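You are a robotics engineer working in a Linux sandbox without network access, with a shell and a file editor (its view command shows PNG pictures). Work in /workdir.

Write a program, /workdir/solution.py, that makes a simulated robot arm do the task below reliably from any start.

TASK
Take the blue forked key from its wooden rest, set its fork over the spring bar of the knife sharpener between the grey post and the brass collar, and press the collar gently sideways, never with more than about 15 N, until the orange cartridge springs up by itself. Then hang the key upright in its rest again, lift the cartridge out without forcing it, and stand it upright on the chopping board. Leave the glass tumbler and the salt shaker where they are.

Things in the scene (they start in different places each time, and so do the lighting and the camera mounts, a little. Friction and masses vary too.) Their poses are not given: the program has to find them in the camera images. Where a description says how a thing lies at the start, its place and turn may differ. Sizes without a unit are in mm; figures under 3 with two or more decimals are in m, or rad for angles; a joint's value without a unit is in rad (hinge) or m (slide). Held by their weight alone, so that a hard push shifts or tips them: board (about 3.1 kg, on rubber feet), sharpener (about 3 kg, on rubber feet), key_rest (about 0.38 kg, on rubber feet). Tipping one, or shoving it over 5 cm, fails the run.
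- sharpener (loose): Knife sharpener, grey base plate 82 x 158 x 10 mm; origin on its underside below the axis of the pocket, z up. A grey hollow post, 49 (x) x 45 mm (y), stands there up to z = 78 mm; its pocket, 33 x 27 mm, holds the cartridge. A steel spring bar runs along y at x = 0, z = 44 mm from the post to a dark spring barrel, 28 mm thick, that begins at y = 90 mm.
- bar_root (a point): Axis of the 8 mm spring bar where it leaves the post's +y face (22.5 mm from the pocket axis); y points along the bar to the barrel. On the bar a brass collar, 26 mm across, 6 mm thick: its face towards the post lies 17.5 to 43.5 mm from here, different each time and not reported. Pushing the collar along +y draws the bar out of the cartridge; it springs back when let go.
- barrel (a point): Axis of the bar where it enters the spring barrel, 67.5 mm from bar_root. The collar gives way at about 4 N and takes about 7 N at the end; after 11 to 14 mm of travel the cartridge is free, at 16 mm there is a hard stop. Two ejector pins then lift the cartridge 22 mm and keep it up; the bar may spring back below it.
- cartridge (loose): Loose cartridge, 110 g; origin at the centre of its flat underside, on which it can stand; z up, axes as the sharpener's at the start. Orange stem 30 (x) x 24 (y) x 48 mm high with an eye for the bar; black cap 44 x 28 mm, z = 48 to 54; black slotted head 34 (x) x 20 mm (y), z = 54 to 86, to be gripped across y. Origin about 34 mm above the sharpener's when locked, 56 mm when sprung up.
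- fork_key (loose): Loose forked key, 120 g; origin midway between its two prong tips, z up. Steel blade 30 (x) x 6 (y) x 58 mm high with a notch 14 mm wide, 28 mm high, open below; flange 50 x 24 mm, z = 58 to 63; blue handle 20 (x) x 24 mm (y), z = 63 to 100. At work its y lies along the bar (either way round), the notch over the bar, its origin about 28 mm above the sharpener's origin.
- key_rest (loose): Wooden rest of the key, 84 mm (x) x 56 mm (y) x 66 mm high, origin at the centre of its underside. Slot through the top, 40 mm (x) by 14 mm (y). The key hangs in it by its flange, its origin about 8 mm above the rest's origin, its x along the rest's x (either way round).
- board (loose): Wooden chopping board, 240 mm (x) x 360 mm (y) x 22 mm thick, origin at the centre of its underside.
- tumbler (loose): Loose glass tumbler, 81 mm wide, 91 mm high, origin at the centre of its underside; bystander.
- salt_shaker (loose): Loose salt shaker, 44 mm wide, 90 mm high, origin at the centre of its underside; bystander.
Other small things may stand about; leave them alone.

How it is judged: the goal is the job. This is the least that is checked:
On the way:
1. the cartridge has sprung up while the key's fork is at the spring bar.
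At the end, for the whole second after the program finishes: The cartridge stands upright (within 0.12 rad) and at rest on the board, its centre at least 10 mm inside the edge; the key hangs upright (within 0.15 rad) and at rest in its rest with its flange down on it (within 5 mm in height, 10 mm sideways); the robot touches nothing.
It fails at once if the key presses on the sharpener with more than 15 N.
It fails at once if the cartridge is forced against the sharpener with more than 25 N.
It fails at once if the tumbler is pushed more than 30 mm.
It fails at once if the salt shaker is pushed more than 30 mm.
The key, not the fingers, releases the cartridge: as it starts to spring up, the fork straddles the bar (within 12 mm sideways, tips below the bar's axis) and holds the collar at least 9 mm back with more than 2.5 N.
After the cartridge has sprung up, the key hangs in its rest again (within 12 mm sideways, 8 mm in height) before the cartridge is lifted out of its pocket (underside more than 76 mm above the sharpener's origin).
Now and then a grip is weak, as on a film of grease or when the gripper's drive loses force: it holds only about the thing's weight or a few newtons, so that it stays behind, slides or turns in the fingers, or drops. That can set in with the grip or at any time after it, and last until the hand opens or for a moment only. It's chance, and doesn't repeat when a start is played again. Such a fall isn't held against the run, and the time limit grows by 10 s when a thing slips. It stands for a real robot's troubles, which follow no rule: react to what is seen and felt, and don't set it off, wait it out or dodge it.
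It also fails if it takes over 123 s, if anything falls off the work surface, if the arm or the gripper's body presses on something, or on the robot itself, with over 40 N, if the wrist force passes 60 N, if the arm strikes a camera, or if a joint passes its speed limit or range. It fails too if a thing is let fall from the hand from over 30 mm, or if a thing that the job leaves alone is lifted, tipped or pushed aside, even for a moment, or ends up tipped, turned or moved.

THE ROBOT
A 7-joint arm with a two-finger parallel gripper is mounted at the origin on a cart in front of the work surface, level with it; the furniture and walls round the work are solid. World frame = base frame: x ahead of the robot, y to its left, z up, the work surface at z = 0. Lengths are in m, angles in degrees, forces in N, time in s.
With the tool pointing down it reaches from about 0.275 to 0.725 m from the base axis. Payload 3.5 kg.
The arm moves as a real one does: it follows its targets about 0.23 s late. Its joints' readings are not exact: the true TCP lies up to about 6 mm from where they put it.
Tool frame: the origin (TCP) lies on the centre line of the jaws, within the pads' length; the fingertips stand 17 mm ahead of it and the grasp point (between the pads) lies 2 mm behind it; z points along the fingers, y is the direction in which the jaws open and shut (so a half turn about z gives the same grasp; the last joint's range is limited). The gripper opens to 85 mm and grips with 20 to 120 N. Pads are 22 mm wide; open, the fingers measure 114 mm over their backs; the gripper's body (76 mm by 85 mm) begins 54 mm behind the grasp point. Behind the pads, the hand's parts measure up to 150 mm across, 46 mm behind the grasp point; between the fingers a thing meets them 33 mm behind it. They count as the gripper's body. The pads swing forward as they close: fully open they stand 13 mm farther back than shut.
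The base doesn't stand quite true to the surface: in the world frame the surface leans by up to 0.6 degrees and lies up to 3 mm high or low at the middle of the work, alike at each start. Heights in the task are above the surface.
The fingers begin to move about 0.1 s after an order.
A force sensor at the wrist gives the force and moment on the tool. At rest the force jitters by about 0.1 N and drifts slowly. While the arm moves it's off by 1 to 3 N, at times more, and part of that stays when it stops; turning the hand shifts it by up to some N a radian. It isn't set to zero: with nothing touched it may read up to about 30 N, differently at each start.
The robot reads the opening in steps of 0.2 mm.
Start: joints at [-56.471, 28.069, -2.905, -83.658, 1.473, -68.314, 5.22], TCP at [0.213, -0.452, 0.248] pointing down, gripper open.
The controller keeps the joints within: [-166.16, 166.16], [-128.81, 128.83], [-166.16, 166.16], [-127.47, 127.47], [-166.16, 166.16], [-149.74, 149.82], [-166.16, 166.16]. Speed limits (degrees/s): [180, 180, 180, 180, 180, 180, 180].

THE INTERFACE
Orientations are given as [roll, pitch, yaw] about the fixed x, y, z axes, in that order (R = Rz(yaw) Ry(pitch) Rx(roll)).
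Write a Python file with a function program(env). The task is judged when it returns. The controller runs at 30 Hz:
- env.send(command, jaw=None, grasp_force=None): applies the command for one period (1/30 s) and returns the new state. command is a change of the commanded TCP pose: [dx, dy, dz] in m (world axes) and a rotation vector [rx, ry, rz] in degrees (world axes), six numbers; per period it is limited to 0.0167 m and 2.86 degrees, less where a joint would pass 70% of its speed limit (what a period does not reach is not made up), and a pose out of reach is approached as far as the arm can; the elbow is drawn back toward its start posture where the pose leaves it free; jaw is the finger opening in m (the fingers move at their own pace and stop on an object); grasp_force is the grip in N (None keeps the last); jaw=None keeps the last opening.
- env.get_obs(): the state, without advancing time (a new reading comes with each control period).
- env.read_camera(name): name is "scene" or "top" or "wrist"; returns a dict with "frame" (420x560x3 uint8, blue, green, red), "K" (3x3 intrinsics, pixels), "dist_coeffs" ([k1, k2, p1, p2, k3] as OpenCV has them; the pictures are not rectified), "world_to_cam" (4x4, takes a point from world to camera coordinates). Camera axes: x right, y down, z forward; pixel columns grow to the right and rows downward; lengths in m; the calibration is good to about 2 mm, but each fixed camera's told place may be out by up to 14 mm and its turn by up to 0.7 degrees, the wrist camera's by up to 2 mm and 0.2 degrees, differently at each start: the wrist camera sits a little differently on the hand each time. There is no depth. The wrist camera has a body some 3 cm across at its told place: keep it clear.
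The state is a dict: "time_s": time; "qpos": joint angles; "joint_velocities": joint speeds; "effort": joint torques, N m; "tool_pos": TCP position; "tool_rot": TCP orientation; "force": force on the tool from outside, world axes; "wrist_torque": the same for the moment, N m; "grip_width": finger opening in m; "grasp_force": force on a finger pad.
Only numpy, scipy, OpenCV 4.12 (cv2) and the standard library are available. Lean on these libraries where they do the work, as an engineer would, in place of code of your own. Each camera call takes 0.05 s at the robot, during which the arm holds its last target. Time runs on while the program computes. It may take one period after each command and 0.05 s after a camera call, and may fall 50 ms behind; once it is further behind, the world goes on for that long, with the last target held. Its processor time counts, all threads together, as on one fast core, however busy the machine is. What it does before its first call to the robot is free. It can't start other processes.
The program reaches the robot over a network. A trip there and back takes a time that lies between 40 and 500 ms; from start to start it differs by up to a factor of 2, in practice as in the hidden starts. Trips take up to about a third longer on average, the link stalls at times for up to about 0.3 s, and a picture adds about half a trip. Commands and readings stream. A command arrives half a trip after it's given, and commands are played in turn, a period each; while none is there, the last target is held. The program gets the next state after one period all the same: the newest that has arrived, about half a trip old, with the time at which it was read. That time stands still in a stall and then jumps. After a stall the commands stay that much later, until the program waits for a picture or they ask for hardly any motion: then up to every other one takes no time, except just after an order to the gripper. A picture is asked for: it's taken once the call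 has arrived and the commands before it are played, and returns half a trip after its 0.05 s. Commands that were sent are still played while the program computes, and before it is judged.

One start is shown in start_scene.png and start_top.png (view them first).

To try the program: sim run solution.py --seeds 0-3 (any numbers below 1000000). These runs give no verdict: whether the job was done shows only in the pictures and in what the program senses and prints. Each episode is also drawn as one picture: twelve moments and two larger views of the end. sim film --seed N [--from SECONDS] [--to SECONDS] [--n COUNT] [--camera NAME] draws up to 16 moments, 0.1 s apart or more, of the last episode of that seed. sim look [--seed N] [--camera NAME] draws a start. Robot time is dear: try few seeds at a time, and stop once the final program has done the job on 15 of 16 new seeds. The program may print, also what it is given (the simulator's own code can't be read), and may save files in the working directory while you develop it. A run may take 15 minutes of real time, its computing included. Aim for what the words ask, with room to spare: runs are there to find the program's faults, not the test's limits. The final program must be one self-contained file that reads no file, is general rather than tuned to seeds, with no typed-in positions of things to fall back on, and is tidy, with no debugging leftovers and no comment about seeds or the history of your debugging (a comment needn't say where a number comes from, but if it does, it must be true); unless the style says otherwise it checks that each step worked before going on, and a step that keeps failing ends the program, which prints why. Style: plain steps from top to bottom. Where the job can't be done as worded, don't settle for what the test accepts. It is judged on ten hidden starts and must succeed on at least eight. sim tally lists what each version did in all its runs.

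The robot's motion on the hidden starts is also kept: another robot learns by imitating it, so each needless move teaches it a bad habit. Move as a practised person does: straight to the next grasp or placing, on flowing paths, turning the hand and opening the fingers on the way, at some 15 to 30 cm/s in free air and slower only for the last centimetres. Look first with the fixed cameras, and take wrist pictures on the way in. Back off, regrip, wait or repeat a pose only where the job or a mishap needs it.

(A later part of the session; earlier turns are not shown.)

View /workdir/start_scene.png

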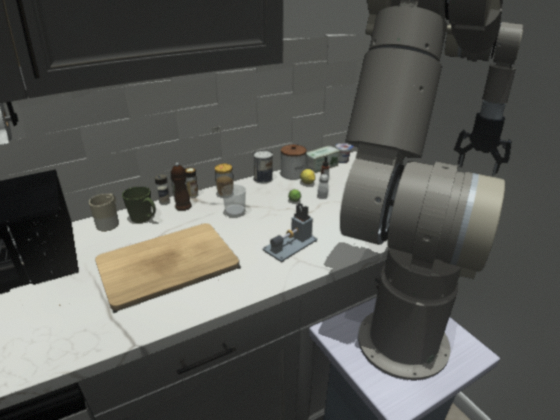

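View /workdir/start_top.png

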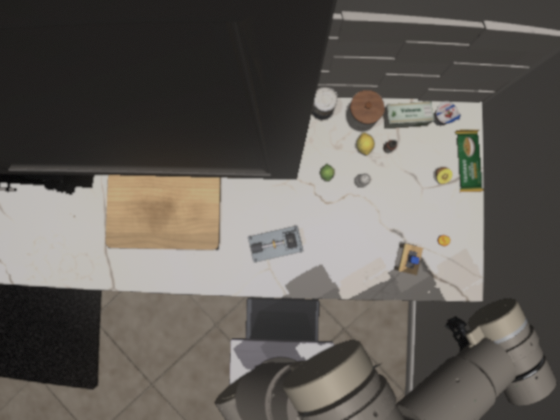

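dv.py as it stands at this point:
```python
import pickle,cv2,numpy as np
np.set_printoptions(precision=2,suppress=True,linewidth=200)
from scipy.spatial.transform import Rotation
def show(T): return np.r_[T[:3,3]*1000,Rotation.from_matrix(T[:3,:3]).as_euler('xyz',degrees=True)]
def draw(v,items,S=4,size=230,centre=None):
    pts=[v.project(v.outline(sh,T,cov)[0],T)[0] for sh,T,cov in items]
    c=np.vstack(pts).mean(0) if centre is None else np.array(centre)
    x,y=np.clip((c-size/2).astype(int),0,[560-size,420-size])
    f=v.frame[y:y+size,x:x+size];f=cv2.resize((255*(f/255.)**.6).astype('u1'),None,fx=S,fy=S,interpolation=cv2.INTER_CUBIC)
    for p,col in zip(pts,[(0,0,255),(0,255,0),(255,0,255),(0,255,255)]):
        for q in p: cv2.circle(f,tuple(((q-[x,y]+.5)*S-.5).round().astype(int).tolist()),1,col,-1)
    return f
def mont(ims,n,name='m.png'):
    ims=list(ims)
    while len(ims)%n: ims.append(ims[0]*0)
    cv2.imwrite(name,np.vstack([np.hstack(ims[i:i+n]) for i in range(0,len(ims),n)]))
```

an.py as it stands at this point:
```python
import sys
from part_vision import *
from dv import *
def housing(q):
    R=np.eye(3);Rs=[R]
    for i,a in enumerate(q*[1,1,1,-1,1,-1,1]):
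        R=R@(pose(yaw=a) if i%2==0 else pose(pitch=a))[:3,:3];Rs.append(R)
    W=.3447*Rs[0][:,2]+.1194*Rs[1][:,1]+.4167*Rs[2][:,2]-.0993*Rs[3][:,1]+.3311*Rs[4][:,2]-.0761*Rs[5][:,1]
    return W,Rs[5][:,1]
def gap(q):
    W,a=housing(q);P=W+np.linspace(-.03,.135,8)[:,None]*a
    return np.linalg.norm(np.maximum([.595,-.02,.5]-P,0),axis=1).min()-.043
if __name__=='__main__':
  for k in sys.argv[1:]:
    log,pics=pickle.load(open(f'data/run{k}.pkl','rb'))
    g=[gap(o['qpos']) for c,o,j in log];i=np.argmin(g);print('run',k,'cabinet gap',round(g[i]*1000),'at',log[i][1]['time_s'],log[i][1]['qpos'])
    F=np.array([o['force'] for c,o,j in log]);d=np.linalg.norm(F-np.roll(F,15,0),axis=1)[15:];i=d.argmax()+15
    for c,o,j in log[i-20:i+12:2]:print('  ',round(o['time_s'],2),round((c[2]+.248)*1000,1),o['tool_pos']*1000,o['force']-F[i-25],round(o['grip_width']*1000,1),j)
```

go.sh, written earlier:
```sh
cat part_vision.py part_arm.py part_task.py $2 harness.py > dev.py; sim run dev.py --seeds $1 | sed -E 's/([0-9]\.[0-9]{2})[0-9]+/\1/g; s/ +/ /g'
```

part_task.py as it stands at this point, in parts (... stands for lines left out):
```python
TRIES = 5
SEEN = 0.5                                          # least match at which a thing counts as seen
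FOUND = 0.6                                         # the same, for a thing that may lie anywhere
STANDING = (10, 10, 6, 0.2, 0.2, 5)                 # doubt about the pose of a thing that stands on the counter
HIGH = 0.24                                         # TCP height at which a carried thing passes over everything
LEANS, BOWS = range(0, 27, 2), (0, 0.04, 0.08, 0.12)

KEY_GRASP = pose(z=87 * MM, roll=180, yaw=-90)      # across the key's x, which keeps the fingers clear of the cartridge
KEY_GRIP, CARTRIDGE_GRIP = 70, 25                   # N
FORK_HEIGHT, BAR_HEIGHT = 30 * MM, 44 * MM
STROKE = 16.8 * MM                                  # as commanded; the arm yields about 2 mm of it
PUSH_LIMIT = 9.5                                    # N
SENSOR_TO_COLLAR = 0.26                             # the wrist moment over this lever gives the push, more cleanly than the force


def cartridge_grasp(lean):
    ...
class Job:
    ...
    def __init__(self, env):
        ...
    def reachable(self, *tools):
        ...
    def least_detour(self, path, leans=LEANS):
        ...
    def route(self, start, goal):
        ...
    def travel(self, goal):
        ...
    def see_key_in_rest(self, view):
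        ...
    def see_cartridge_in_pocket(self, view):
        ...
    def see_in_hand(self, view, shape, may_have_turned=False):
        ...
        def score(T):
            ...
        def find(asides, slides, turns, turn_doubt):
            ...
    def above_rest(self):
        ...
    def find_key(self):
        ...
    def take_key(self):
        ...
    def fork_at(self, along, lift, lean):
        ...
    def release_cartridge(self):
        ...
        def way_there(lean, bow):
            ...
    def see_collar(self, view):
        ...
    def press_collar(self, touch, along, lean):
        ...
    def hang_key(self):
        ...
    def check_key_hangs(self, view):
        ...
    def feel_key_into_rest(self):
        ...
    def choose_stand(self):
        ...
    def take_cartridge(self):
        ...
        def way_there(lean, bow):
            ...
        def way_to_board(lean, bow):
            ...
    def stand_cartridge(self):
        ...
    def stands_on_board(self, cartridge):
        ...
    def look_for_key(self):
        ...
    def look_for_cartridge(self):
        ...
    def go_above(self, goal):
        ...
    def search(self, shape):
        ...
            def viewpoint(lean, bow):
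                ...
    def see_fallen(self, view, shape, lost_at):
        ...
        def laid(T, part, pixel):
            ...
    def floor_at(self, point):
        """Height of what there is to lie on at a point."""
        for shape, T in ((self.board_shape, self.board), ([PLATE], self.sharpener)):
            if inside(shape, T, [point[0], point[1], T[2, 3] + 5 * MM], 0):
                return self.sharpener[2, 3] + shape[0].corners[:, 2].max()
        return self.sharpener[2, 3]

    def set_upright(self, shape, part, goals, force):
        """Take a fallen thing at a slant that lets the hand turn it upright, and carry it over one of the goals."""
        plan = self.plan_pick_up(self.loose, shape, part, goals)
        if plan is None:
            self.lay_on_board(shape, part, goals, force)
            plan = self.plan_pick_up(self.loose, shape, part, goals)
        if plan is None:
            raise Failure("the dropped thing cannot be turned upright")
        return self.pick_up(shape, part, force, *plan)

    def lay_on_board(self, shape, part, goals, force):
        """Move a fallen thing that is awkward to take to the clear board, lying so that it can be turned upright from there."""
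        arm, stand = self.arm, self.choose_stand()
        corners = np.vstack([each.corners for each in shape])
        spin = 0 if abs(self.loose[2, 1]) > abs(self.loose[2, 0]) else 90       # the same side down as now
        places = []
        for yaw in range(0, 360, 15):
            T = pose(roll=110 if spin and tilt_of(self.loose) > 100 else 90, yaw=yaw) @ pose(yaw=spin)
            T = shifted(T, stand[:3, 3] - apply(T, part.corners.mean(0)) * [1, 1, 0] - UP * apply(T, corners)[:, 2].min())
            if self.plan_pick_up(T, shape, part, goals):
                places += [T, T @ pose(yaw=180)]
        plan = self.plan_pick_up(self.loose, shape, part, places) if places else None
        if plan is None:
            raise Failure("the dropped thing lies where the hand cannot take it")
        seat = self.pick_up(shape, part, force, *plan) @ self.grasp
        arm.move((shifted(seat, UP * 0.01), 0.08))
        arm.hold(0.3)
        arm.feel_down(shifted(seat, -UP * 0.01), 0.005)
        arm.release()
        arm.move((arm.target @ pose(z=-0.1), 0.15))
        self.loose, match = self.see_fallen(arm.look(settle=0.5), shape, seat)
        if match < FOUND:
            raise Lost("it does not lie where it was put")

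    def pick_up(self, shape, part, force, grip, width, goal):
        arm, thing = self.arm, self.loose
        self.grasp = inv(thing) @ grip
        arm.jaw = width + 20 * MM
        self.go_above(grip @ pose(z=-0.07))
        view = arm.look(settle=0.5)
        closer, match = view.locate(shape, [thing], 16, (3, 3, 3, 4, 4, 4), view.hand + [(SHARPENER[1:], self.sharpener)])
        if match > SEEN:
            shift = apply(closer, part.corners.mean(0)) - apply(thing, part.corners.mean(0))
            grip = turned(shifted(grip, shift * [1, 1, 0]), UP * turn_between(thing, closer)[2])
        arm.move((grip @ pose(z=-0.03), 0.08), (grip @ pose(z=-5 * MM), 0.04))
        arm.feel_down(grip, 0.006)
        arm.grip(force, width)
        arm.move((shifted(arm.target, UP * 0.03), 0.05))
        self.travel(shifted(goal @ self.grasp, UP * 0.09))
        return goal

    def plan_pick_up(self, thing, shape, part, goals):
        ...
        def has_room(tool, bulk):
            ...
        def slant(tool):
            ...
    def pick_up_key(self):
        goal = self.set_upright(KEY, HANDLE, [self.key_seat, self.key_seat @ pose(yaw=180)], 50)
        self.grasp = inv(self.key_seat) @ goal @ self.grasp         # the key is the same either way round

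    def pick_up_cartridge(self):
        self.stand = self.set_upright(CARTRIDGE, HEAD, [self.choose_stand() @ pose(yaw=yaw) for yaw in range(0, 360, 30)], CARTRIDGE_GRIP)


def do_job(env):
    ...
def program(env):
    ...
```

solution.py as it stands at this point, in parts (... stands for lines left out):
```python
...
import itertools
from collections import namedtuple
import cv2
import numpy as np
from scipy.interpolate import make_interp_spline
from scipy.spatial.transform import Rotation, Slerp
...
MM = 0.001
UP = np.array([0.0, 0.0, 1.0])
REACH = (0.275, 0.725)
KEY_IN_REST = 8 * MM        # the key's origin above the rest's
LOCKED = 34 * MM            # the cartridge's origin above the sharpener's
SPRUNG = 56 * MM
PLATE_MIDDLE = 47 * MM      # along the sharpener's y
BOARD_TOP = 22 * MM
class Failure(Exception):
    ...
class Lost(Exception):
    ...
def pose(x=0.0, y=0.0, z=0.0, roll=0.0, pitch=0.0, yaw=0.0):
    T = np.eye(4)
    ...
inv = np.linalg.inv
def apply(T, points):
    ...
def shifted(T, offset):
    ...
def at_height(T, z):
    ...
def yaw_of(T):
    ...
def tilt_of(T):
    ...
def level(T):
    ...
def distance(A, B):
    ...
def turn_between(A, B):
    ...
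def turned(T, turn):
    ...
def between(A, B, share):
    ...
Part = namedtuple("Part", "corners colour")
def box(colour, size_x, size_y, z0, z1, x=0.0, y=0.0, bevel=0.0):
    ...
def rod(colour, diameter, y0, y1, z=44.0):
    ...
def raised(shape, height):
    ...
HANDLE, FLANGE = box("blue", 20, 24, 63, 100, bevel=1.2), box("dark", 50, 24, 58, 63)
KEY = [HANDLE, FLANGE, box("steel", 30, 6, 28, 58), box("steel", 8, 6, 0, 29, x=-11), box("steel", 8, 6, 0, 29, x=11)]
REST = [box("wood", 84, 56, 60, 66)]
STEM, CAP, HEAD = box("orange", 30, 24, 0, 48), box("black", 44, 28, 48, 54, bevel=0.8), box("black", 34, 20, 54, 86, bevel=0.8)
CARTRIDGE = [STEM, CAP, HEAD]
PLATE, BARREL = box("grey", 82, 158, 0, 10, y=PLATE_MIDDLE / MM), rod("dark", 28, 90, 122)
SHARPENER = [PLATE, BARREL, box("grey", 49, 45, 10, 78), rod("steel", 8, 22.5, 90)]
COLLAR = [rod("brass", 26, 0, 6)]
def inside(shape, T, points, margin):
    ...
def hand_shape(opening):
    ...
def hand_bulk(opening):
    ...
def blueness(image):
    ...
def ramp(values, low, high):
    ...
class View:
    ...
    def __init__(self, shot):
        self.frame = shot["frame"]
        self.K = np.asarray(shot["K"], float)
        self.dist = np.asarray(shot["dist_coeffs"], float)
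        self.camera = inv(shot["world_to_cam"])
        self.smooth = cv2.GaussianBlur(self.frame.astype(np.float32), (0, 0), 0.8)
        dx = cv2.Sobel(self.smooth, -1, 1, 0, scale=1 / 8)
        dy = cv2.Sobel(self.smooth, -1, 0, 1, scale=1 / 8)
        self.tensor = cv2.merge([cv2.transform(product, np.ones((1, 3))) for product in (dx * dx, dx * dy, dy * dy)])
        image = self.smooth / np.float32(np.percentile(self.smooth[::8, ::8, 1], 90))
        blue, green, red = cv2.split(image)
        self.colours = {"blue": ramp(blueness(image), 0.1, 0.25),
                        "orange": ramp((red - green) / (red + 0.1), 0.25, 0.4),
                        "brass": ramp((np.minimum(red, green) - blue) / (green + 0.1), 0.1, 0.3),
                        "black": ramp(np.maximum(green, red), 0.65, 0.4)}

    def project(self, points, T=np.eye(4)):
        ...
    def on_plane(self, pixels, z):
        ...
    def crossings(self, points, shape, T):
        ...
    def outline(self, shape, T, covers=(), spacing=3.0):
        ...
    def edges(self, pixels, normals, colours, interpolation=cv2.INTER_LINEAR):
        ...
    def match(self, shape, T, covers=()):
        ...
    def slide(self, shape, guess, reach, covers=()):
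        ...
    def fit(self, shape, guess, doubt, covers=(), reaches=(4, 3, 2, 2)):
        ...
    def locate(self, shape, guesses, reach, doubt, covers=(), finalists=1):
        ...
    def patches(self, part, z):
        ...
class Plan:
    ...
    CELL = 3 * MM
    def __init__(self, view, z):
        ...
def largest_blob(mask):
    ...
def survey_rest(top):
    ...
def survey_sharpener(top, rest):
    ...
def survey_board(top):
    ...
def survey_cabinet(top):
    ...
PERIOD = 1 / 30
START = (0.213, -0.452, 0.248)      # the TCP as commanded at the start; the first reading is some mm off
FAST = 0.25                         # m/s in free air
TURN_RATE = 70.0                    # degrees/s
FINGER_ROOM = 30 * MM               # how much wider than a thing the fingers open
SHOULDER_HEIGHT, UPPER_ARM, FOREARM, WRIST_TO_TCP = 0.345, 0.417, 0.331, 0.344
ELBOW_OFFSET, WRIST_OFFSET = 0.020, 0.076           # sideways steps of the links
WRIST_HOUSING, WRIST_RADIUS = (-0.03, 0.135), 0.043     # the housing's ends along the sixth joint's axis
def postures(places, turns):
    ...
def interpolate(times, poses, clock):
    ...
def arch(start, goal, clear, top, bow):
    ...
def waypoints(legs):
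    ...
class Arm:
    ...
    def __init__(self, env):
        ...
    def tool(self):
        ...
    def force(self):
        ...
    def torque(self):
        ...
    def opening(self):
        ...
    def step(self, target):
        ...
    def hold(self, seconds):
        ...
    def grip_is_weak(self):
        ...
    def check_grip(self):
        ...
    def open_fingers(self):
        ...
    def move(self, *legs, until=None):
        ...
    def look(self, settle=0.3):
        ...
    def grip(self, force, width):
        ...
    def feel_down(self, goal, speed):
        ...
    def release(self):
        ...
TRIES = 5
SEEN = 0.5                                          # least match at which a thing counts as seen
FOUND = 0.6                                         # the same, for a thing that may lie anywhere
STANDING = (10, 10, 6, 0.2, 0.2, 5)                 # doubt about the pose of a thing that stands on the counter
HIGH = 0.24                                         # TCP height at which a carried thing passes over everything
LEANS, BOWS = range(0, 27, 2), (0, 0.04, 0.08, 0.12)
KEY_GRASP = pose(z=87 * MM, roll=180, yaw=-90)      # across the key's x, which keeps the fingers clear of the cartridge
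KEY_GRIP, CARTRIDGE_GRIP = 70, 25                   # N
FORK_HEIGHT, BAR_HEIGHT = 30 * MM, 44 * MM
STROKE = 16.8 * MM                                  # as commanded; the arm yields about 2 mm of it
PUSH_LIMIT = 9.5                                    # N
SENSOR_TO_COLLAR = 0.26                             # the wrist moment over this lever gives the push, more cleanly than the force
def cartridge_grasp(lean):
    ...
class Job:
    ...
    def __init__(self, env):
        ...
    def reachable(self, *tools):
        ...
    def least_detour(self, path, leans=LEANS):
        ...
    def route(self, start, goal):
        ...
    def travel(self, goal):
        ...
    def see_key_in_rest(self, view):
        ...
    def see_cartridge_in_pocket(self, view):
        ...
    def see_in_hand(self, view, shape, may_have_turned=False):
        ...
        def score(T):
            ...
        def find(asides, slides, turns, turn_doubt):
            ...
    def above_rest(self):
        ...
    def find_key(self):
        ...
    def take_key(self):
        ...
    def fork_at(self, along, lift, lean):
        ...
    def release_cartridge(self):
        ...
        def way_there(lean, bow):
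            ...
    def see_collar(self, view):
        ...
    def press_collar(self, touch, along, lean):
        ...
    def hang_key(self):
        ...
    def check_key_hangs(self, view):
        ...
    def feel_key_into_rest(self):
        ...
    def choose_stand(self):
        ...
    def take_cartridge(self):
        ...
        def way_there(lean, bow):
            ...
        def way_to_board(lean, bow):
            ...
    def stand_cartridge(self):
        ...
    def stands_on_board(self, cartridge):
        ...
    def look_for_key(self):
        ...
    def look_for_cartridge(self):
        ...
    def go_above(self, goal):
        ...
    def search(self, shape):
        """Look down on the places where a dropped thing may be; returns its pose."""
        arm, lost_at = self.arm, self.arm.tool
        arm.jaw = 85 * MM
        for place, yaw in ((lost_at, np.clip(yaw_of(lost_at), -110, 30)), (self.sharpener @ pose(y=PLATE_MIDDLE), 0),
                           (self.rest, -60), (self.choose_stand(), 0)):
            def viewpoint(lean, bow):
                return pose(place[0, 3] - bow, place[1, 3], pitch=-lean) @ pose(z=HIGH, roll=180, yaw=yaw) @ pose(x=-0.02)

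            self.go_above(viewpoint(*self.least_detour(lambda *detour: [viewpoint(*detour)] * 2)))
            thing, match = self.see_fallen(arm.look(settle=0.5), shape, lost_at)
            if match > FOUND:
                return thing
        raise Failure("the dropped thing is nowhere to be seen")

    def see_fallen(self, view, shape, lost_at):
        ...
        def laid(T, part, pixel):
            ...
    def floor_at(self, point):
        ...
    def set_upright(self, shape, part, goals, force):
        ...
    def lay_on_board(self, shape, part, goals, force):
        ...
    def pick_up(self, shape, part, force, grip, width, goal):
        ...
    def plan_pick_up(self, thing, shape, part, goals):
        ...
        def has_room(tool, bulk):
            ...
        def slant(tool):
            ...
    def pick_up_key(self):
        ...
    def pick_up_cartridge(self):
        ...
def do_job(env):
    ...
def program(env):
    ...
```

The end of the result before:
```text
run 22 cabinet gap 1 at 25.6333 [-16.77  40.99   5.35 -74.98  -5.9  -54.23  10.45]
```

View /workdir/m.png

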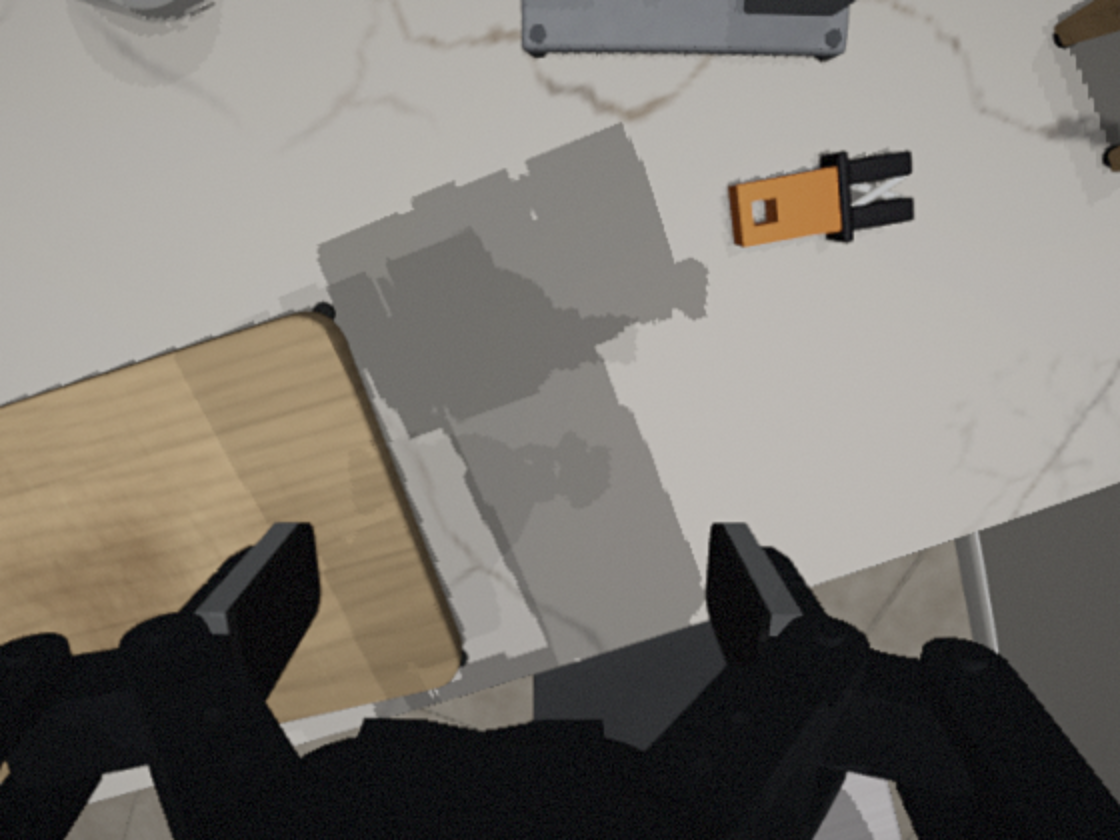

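```bash
cd /workdir && cat > t8.py <<'E'
import sys,time
from solution import *
from dv import *
from an import housing
def cyl(q):
    W,a=housing(q);u=np.cross(a,UP);u/=np.linalg.norm(u);w=np.cross(a,u)
    P=np.array([W+s*a+.043*(np.cos(t)*u+np.sin(t)*w) for s in np.linspace(-.03,.135,12) for t in np.linspace(0,6.28,16)])
    d=np.linalg.norm(np.maximum([.595,-.02,.5]-P,0),axis=1);return d.min(),P[d.argmin()]
if __name__=='__main__':
  r=int(sys.argv[1])
  log,pics=pickle.load(open(f'data/run{r}.pkl','rb'))
  class E:
    def get_obs(s):return log[0][1]
    def read_camera(s,n):return pics[1 if n=='top' else 0][1]
  j=Job(E());M=j.arm.camera_mount
  def V(i):
    v=View(pics[i][1]);v.tool=v.camera@inv(M);v.hand=[(hand_shape(pics[i][2]['grip_width']),v.tool)];return v
  v=V(2);rest=v.locate(REST + raised([HANDLE, FLANGE], KEY_IN_REST), [j.rest], 60, STANDING, v.hand)[0]
  e=(rest-j.rest)[:3,3]*[1,1,0];j.sharpener,j.board,j.cabinet=(shifted(T,e) for T in(j.sharpener,j.board,j.cabinet));j.rest=level(rest);j.see_key_in_rest(v)
  print(show(j.cabinet))
  g=[cyl(o['qpos']) for c,o,_ in log[::3]];i=np.argmin([x[0] for x in g]);print(g[i][0]*1000,g[i][1]*1000,log[3*i][1]['time_s'])
  v=V(-1);j.arm.target=v.tool;print(v.patches(STEM,.03),v.patches(HEAD,.03));t=time.process_time();T,q=j.see_fallen(v,CARTRIDGE,v.tool);print(show(T),q,time.process_time()-t)
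  mont([draw(v,[(CARTRIDGE,T,v.hand)]),cv2.cvtColor(cv2.resize((v.colours['orange']*255).astype('u1'),(920,920)),8)],2)
  goals=[j.choose_stand() @ pose(yaw=yaw) for yaw in range(0, 360, 30)];p=j.plan_pick_up(T,CARTRIDGE,HEAD,goals);print(p and show(p[0]),time.process_time()-t)
  j.loose=T
  def pu(shape,part,force,grip,w,goal):print('relocate',show(grip),show(goal@inv(T)@grip),time.process_time()-t);raise Lost
  j.pick_up=pu
  try:j.lay_on_board(CARTRIDGE,HEAD,goals,50)
  except (Lost,Failure) as e:print(e)
E
python3 t8.py 22
```

View /workdir/m.png

```text
[579.95 -18.03   0.     0.     0.     0.  ]
33.30392527403718 [566.39 -37.05 520.88] 25.925
[] [array([85.28,  3.94]), array([397.17,   3.22]), array([547.15,  21.18]), array([555.29,  69.39]), array([433.95,  95.03]), array([195.21, 235.08])]
[ 521.16 -192.32    1.3    -3.29   -2.33   78.29] 0.3011917471885681 1.447690668
[ 516.14 -194.51   79.1  -177.67   -3.29  -11.84] 1.555693796
the dropped thing lies where the hand cannot take it
```

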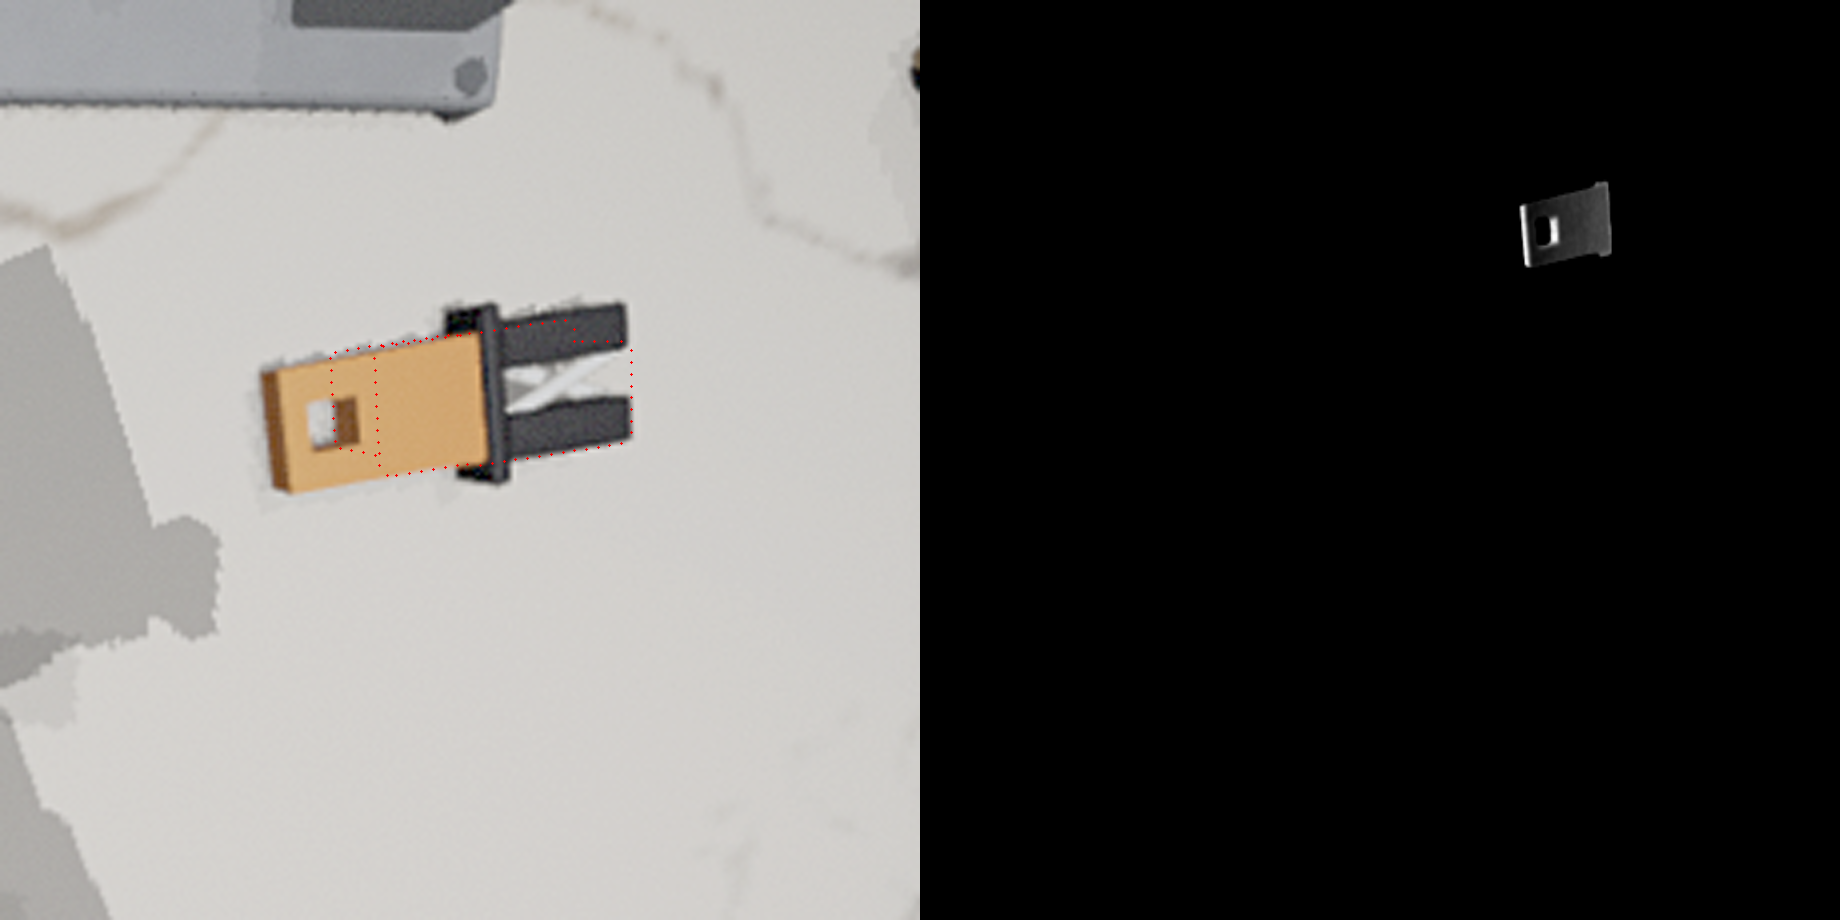

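```bash
cd /workdir && cat > t9.py <<'E'
from solution import *
from dv import *
ims=[]
for r,i in [(22,-1),(22,-2),(2,-1),(2,-2),(5,-2),(9,-2),(10,-1),(12,-2),(14,-2)]:
    log,pics=pickle.load(open(f'data/run{r}.pkl','rb'));v=View(pics[i][1])
    image=v.smooth/np.percentile(v.smooth[::8,::8,1],90);b,g,rr=cv2.split(image)
    x=(2*rr-g-b)/(rr+.1)
    ims.append(np.hstack([v.frame,cv2.cvtColor((ramp(x,.72,.9)*255).astype('u1'),8),cv2.cvtColor((v.colours['orange']*255).astype('u1'),8)])[::2,::2])
    if r==22:print(x[100,400],x[250,80],x[200,120])
mont(ims,2)
E
python3 t9.py
```

View /workdir/m.png

```text
0.85240144 0.40096408 0.4006045
0.05286315 0.05185759 -0.10364043
```

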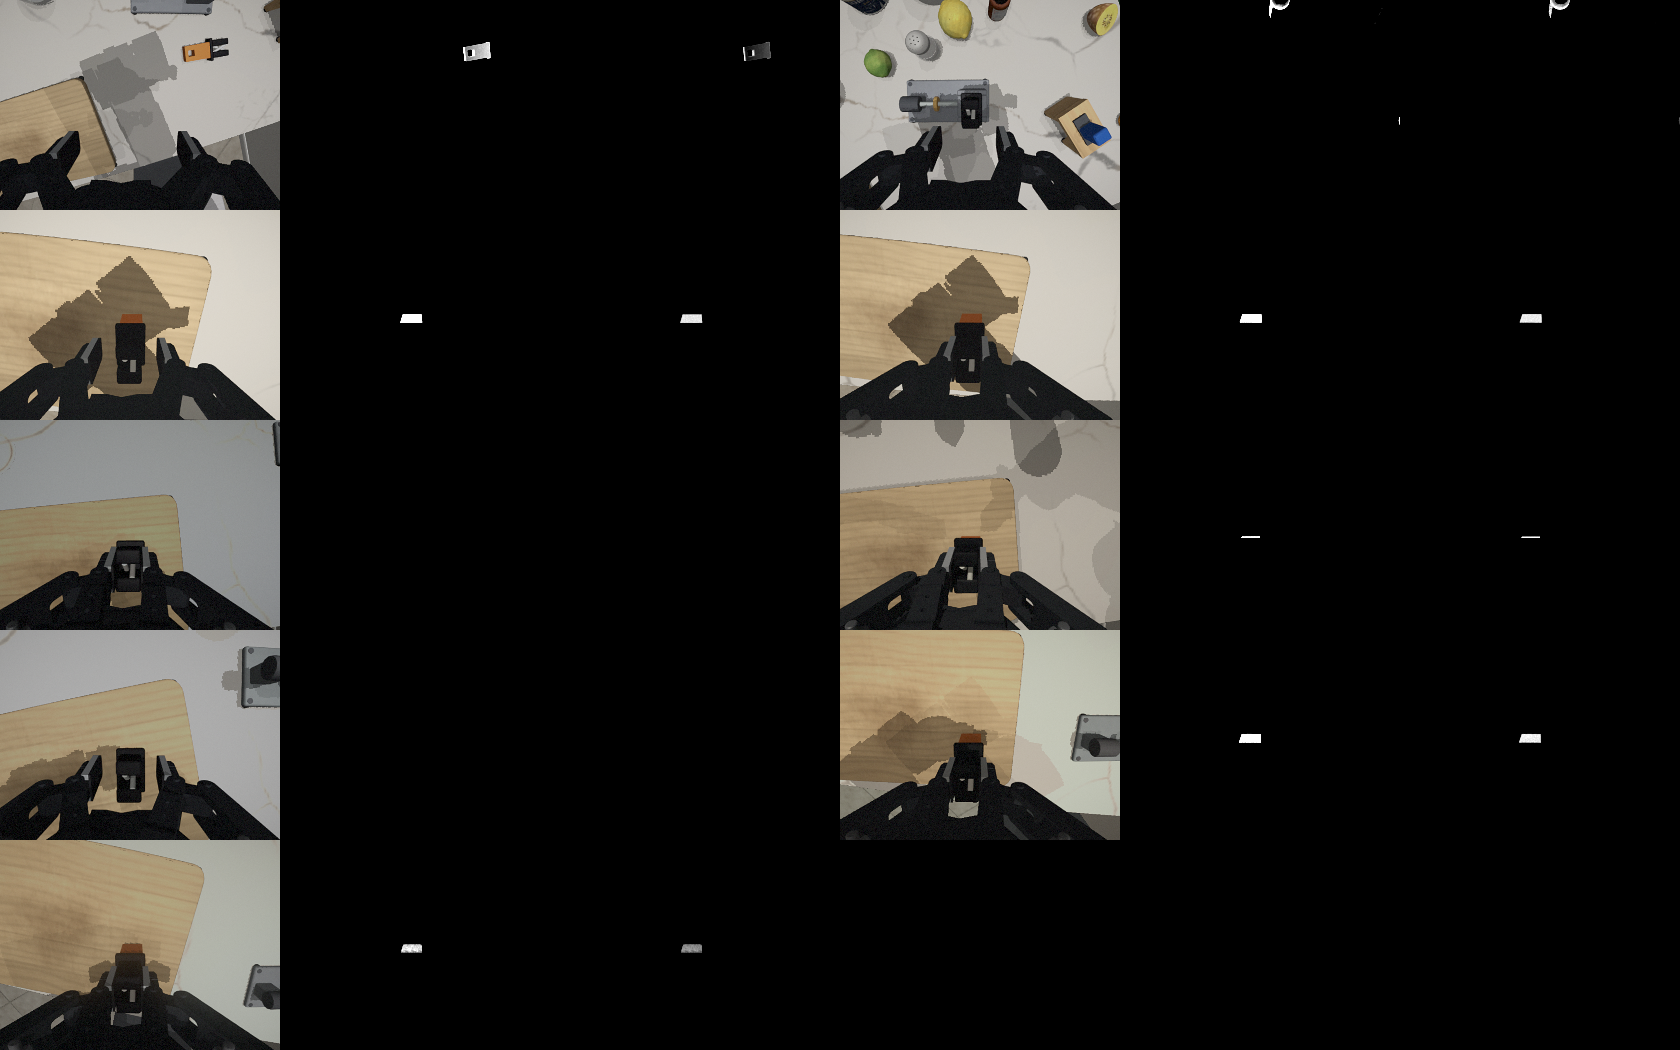

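```bash
cd /workdir && python3 - <<'E'
s=open('part_vision.py').read()
s=s.replace('ramp((red - green) / (red + 0.1), 0.25, 0.4)','ramp((2 * red - green - blue) / (red + 0.1), 0.64, 0.8)')
open('part_vision.py','w').write(s)
s=open('part_task.py').read()
a='self.least_detour(lambda *detour: [viewpoint(*detour)] * 2)'
assert a in s
s=s.replace(a,'self.least_detour(lambda *detour: [at_height(arm.target, HIGH)] + [viewpoint(*detour)] * 2)')
open('part_task.py','w').write(s)
E
cat part_vision.py part_arm.py part_task.py > solution.py; python3 t8.py 22; sh go.sh 47 injB.py
```

```text
[579.95 -18.03   0.     0.     0.     0.  ]
33.30392527403718 [566.39 -37.05 520.88] 25.925
[array([394.38, 102.87])] [array([85.28,  3.94]), array([397.17,   3.22]), array([547.15,  21.18]), array([555.29,  69.39]), array([433.95,  95.03]), array([195.21, 235.08])]
[ 523.23 -158.49   14.05   89.12   -2.19  -10.17] 0.879206657409668 1.15532989
[ 509.41 -235.24   27.25  177.17  -39.08   81.61] 1.2922748989999997
relocate [ 509.41 -235.24   25.25 -177.78    9.11  -99.82] [ 469.48  141.3    45.99 -180.     10.   -105.  ] 8.468542361999999

seed 47: ran (49.99 s, 1.63 s of it while the program computed)
 peaks (forces smoothed over 0.04 s; joint_speed as a share of its limit): {'wrist_N': 15.16, 'joint_speed': 0.61}
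 printed:
 [3.8] see_key_in_rest (True, ([ 0. , -0. , 6.8, 0. , 0. , 0. ]), 0.93)
 [6.0] least_detour (22, 0)
 [8.7] see_in_hand (True, ([ 0. , 1.8, -0.7, -0. , 0. , -0. ]), [0.76, 0.78])
 [8.7] see_collar (58.7, ([ 626. , -219.7, -1.8, 0. , 0. , -20.9]), [0.76, 0.59])
 [13.9] see_in_hand (True, ([-0. , 0.1, -0.5, 0. , 0. , -0. ]), [0.82, 0.82])
 [13.9] see_cartridge_in_pocket (([ 1.1, -3.2, 56.5, 0.1, 0.4, -0.9]), 0.79)
 [17.4] see_in_hand (True, ([-0. , 0.3, -0.3, -0. , 0. , 0. ]), [0.86, 0.86])
 [19.9] see_key_in_rest (True, ([ 0.2, 0.6, 6.5, 0. , 0. , -0.3]), 0.93)
 The cartridge has sprung up and the key hangs in its rest.
 [19.9] least_detour (10, 0.12)
 [19.9] least_detour (10, 0)
 [22.3] see_cartridge_in_pocket (([-0.9, -1.8, 57.2, 0.1, -0.9, -0.1]), 0.94)
 INJECT drop 25.36 [ 524.1 -140.2 185. ]
 Looking for the cartridge: it slipped out of the fingers.
 [26.3] least_detour (0, 0)
 [28.6] see_cartridge_in_pocket (None, 0.0)
 [28.6] see_fallen (([ 516.3, -160.2, 13.4, 89.4, -0.8, -14.2]), 0.86)
 [28.6] plan_pick_up (([ 497.2, -235.8, 26.2, 178.9, -39.4, 76.5]), (0.03), ([469.4, 161.1, 99.7, 180. , 50. , 99.6]))
 [41.3] see_in_hand (False, ([ 0.2, -32.3, 7. , -18.7, 0. , -0. ]), [0.4, 0.73])
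 [48.4] stand_cartridge (([ 0.4, 0.2, -4.7, 2. , -0.8, 0.2]), 0.87)
 The cartridge stands on the board.
 saved run 23
seed 47 drawn, picture: /workdir/pics/film_26_47.png
1 run
```

```bash
cd /workdir && sim film --seed 47 --from 31 --to 50 --n 16 --camera wrist; python3 an.py 23
```

```text
picture: /workdir/pics/part_3_47.png
run 23 cabinet gap 1 at 25.4583 [-16.84  41.17   5.44 -74.72  -5.98 -54.33  10.49]
   46.74 100.2 [468.15 167.1   99.46] [-1.61  0.67  6.52] 33.2 None
   46.78 100.2 [468.17 167.05  99.44] [-1.98  0.87  7.51] 33.2 None
   46.82 100.6 [468.18 167.01  99.43] [-2.15  0.91  8.42] 33.2 None
   46.93 103.3 [468.2  167.01  99.44] [-2.1   0.83  7.9 ] 33.2 None
   46.97 109.2 [468.24 167.63  98.96] [ 2.06  0.57 -5.2 ] 36.7 None
   47.03 117.2 [467.68 167.78  98.49] [ 0.98 -0.4  -5.3 ] 46.3 None
   47.09 125.8 [468.1  168.14  99.06] [ 1.67  0.1  -4.23] 54.9 None
   47.2 134.3 [468.04 167.9   99.39] [ 1.47 -0.33 -5.07] 63.9 None
   47.23 142.4 [468.03 167.85  99.6 ] [ 1.61 -0.48 -4.89] 63.9 None
   47.28 148.3 [468.   167.79  99.84] [ 1.82 -0.56 -4.9 ] 64.1 None
   47.41 151.0 [467.57 167.9  100.69] [ 1.72 -0.53 -5.59] 64.1 None
   47.48 151.4 [466.86 168.7  102.71] [ 1.34 -0.83 -5.9 ] 64.1 None
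   47.53 151.4 [466.72 170.42 107.02] [ 1.93 -0.37 -5.98] 64.1 None
   47.58 151.4 [466.78 172.81 112.07] [ 2.12 -0.6  -5.17] 64.1 None
   47.63 151.4 [466.66 176.27 117.58] [ 2.25 -0.82 -4.95] 64.1 None
   47.73 151.4 [465.74 184.16 129.1 ] [ 1.24 -0.38 -4.93] 64.1 None
```

View /workdir/pics/part_3_47.png

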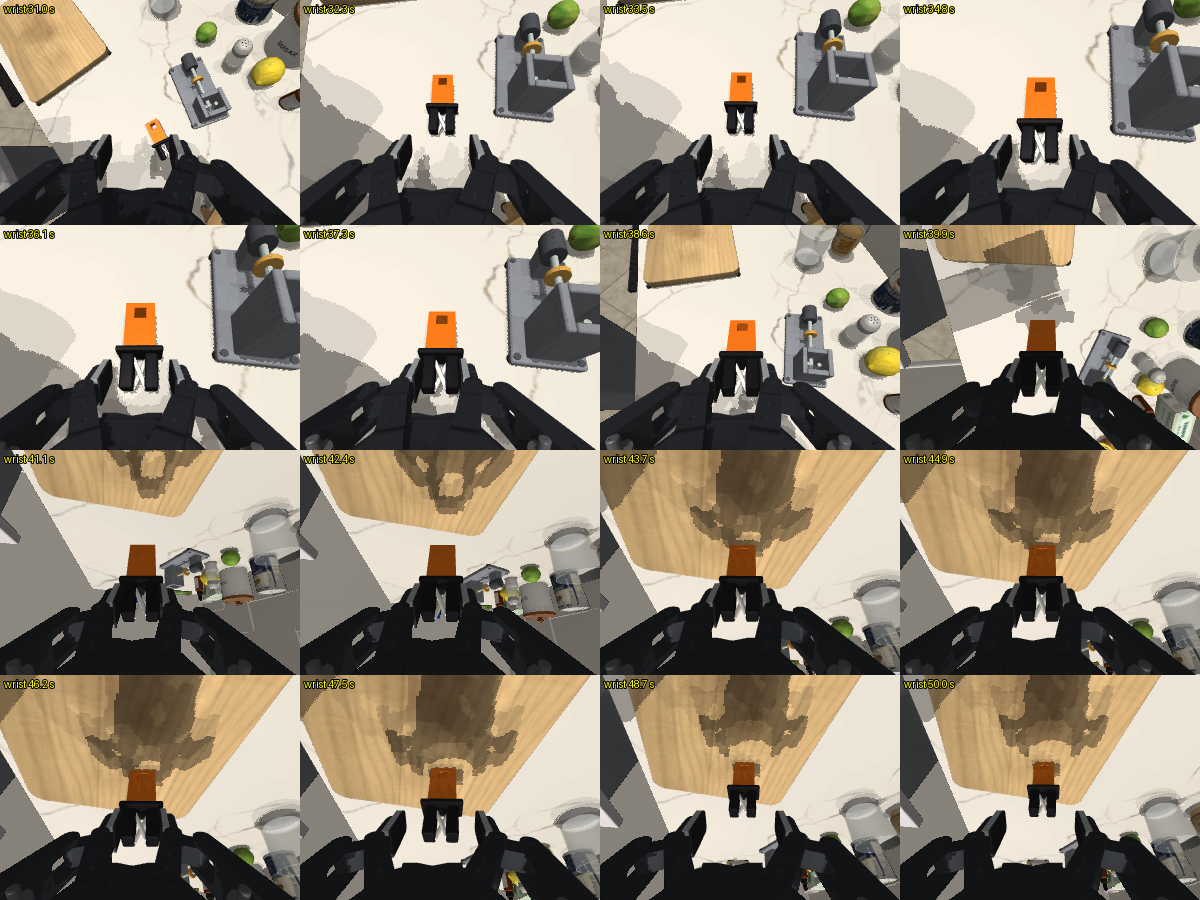

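```bash
cd /workdir && python3 - <<'E'
s=open('part_task.py').read()
def rep(a,b):
    global s
    assert a in s,a
    s=s.replace(a,b)
rep("KEY_GRIP, CARTRIDGE_GRIP = 70, 25                   # N","KEY_GRIP, CARTRIDGE_GRIP, SLANTED_GRIP = 70, 25, 55     # N")
rep("goals, force)","goals)")
rep("shape, part, force, ","shape, part, ")
rep("arm.grip(force, width)","arm.grip(SLANTED_GRIP, width)")
rep("pose(yaw=180)], 50)","pose(yaw=180)])")
rep("range(0, 360, 30)], CARTRIDGE_GRIP)","range(0, 360, 30)])")
open('part_task.py','w').write(s)
E
(cat inj_base.py; cat <<'E'
WHEN=lambda j,a: j.sprung and j.stand is not None
_p=Job.press_collar;D=[]
def pc(self,*a):
    if not D: D.append(1);self.arm.grip_force=20;self.arm.jaw=self.arm.opening+.0002;print('INJECT weak',self.arm.opening)
    _p(self,*a)
Job.press_collar=pc
E
) > injC.py; sh go.sh 6 injC.py; python3 an.py 24; python3 -c "
import pickle
l,p=pickle.load(open('data/run24.pkl','rb'))
for c,o,j in l[200:560:10]:print(round(o['time_s'],1),round(o['grasp_force'],1),round(o['grip_width']*1e3,1),o['force'].round(1) if hasattr(o['force'],'round') else o['force'])"
```

```text
seed 6: ran (34.81 s, 1.19 s of it while the program computed)
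 peaks (forces smoothed over 0.04 s; joint_speed as a share of its limit): {'wrist_N': 18.51, 'joint_speed': 0.25}
 printed:
 [3.4] see_key_in_rest (True, ([ 0.3, -0.1, 7.1, 0. , 0. , -0.1]), 0.91)
 [5.3] least_detour (20, 0)
 [8.1] see_in_hand (True, ([ 0. , 1.5, -0.1, 0. , 0. , 0. ]), [0.8, 0.81])
 [8.1] see_collar (42.7, ([ 610.3, -189.1, 2.2, 0. , 0. , -6.6]), [0.79, 0.64])
 INJECT weak 0.01
 [13.2] see_in_hand (True, ([ 0. , -0.5, 0.6, 0. , 0. , 0. ]), [0.82, 0.82])
 [13.2] see_cartridge_in_pocket (([-1.6, -1.7, 57. , -1.5, 0.2, 0.1]), 0.91)
 [16.9] see_in_hand (True, ([-0. , 0.4, -0.5, -0. , 0. , -0. ]), [0.84, 0.85])
 [19.4] see_key_in_rest (True, ([ 0.7, 0.2, 8.2, 0. , 0. , -0.1]), 0.91)
 The cartridge has sprung up and the key hangs in its rest.
 [19.4] least_detour (12, 0.12)
 [19.4] least_detour (12, 0)
 [22.0] see_cartridge_in_pocket (([-1.8, -1.2, 56.3, 0.1, -0.7, -0. ]), 0.96)
 INJECT drop 23.88 [ 610. -188.7 138.5]
 [27.2] see_in_hand (False, ([-0.7, 0. , -9. , -0. , -1.6, -0. ]), [0.62, 0.7])
 [33.3] stand_cartridge (([ 0.4, -1.3, -3.6, 0.1, -0.4, 0.3]), 0.97)
 The cartridge stands on the board.
 saved run 24
seed 6 drawn, picture: /workdir/pics/film_27_6.png
1 run
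run 24 cabinet gap 0 at 24.8833 [-16.12  39.74   5.4  -80.01  -2.94 -48.51  -4.2 ]
   31.17 107.5 [455.72 231.23 109.62] [ 0.06  0.01 -0.06] 19.3 None
   31.23 107.2 [455.72 231.22 109.42] [-0.1   0.04 -0.14] 19.3 None
   31.29 107.0 [455.73 231.23 109.26] [-0.04  0.05 -0.15] 19.3 None
   31.38 106.8 [455.78 231.23 109.04] [-0.57 -0.02  1.72] 19.3 None
   31.45 106.5 [455.89 231.21 108.98] [-1.13 -0.03  4.15] 19.3 None
   31.5 109.5 [455.96 231.2  108.94] [-1.7  -0.27  5.84] 19.3 0.05
   31.57 109.5 [456.08 231.18 108.88] [-2.49 -0.5   9.02] 19.3 None
   31.64 109.5 [456.21 231.16 108.83] [-3.21 -0.6  11.78] 19.3 None
   31.69 109.5 [456.29 231.15 108.81] [-3.57 -0.54 13.4 ] 19.3 None
   31.77 109.5 [456.43 231.14 108.77] [-4.39 -0.89 16.41] 19.3 None
   31.85 109.6 [456.56 231.13 108.73] [-5.1  -0.93 19.03] 19.3 None
   31.88 111.1 [456.58 231.12 108.72] [-5.24 -0.91 19.33] 19.3 None
   31.94 116.0 [456.6  231.35 108.56] [0.79 0.91 1.19] 21.6 None
   32.02 124.3 [455.98 231.45 107.99] [-0.5   0.24  0.66] 32.5 None
   32.08 134.1 [456.01 231.4  108.53] [0.15 0.04 1.65] 42.5 None
   32.14 143.9 [455.61 231.14 108.26] [-0.31  0.03  0.65] 49.5 None
9.2 68.6 19.1 [-8.  22.7  2.9]
9.5 68.6 19.1 [-7.9 22.6  2.1]
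9.8 68.6 19.1 [-7.7 22.7  2.8]
10.2 68.6 19.1 [-7.8 22.8  2.7]
10.5 41.0 19.4 [-8.  22.6  2.7]
10.8 41.0 19.4 [-7.9 22.7  2.5]
11.1 41.0 19.4 [-8.1 18.9  2. ]
11.5 41.1 19.4 [-7.8 17.1  2.7]
11.8 41.0 19.4 [-7.4 16.3  2.5]
12.2 41.0 19.4 [-7.6 16.   2. ]
12.5 41.0 19.4 [-7.6 16.2  2.6]
13.4 41.0 19.4 [-7.6 15.9  2.4]
13.7 41.0 19.4 [-7.6 15.9  2.1]
14.1 41.1 19.4 [-8.4 17.3  3.5]
14.4 41.1 19.4 [-8.6 23.2  1.6]
14.6 41.1 19.4 [-6.8 23.5  2.9]
15.1 41.1 19.4 [-7.2 22.5  2.9]
15.4 41.1 19.4 [-7.2 25.1  2.2]
15.7 41.1 19.4 [-8.1 23.5  3.1]
16.1 41.1 19.4 [-9.1 23.9  2.8]
17.1 41.1 19.4 [-9.2 23.7  1.6]
17.5 41.1 19.4 [-9.2 24.   1.6]
17.8 41.1 19.4 [-9.2 24.   1.7]
18.2 41.0 19.4 [-9.1 23.5  1.8]
18.5 41.0 19.4 [-9.3 24.   1.2]
18.9 41.0 19.4 [-9.4 23.7  1.4]
19.6 0.0 50.0 [-9.1 23.9  3.1]
20.0 0.0 50.0 [-9.7 24.5  1.6]
20.4 0.0 50.0 [-10.3  23.5   2. ]
20.7 0.0 50.0 [-10.9  23.2   3.7]
21.0 0.0 50.0 [-11.5  23.5   3.2]
21.4 0.0 50.0 [-11.6  24.6   2.4]
22.3 0.0 50.0 [-13.   23.9   2.5]
22.6 0.0 50.0 [-13.3  24.2   2.7]
23.0 0.0 50.0 [-12.5  24.2   2.4]
23.3 0.0 50.0 [-13.1  23.9   1.9]
```

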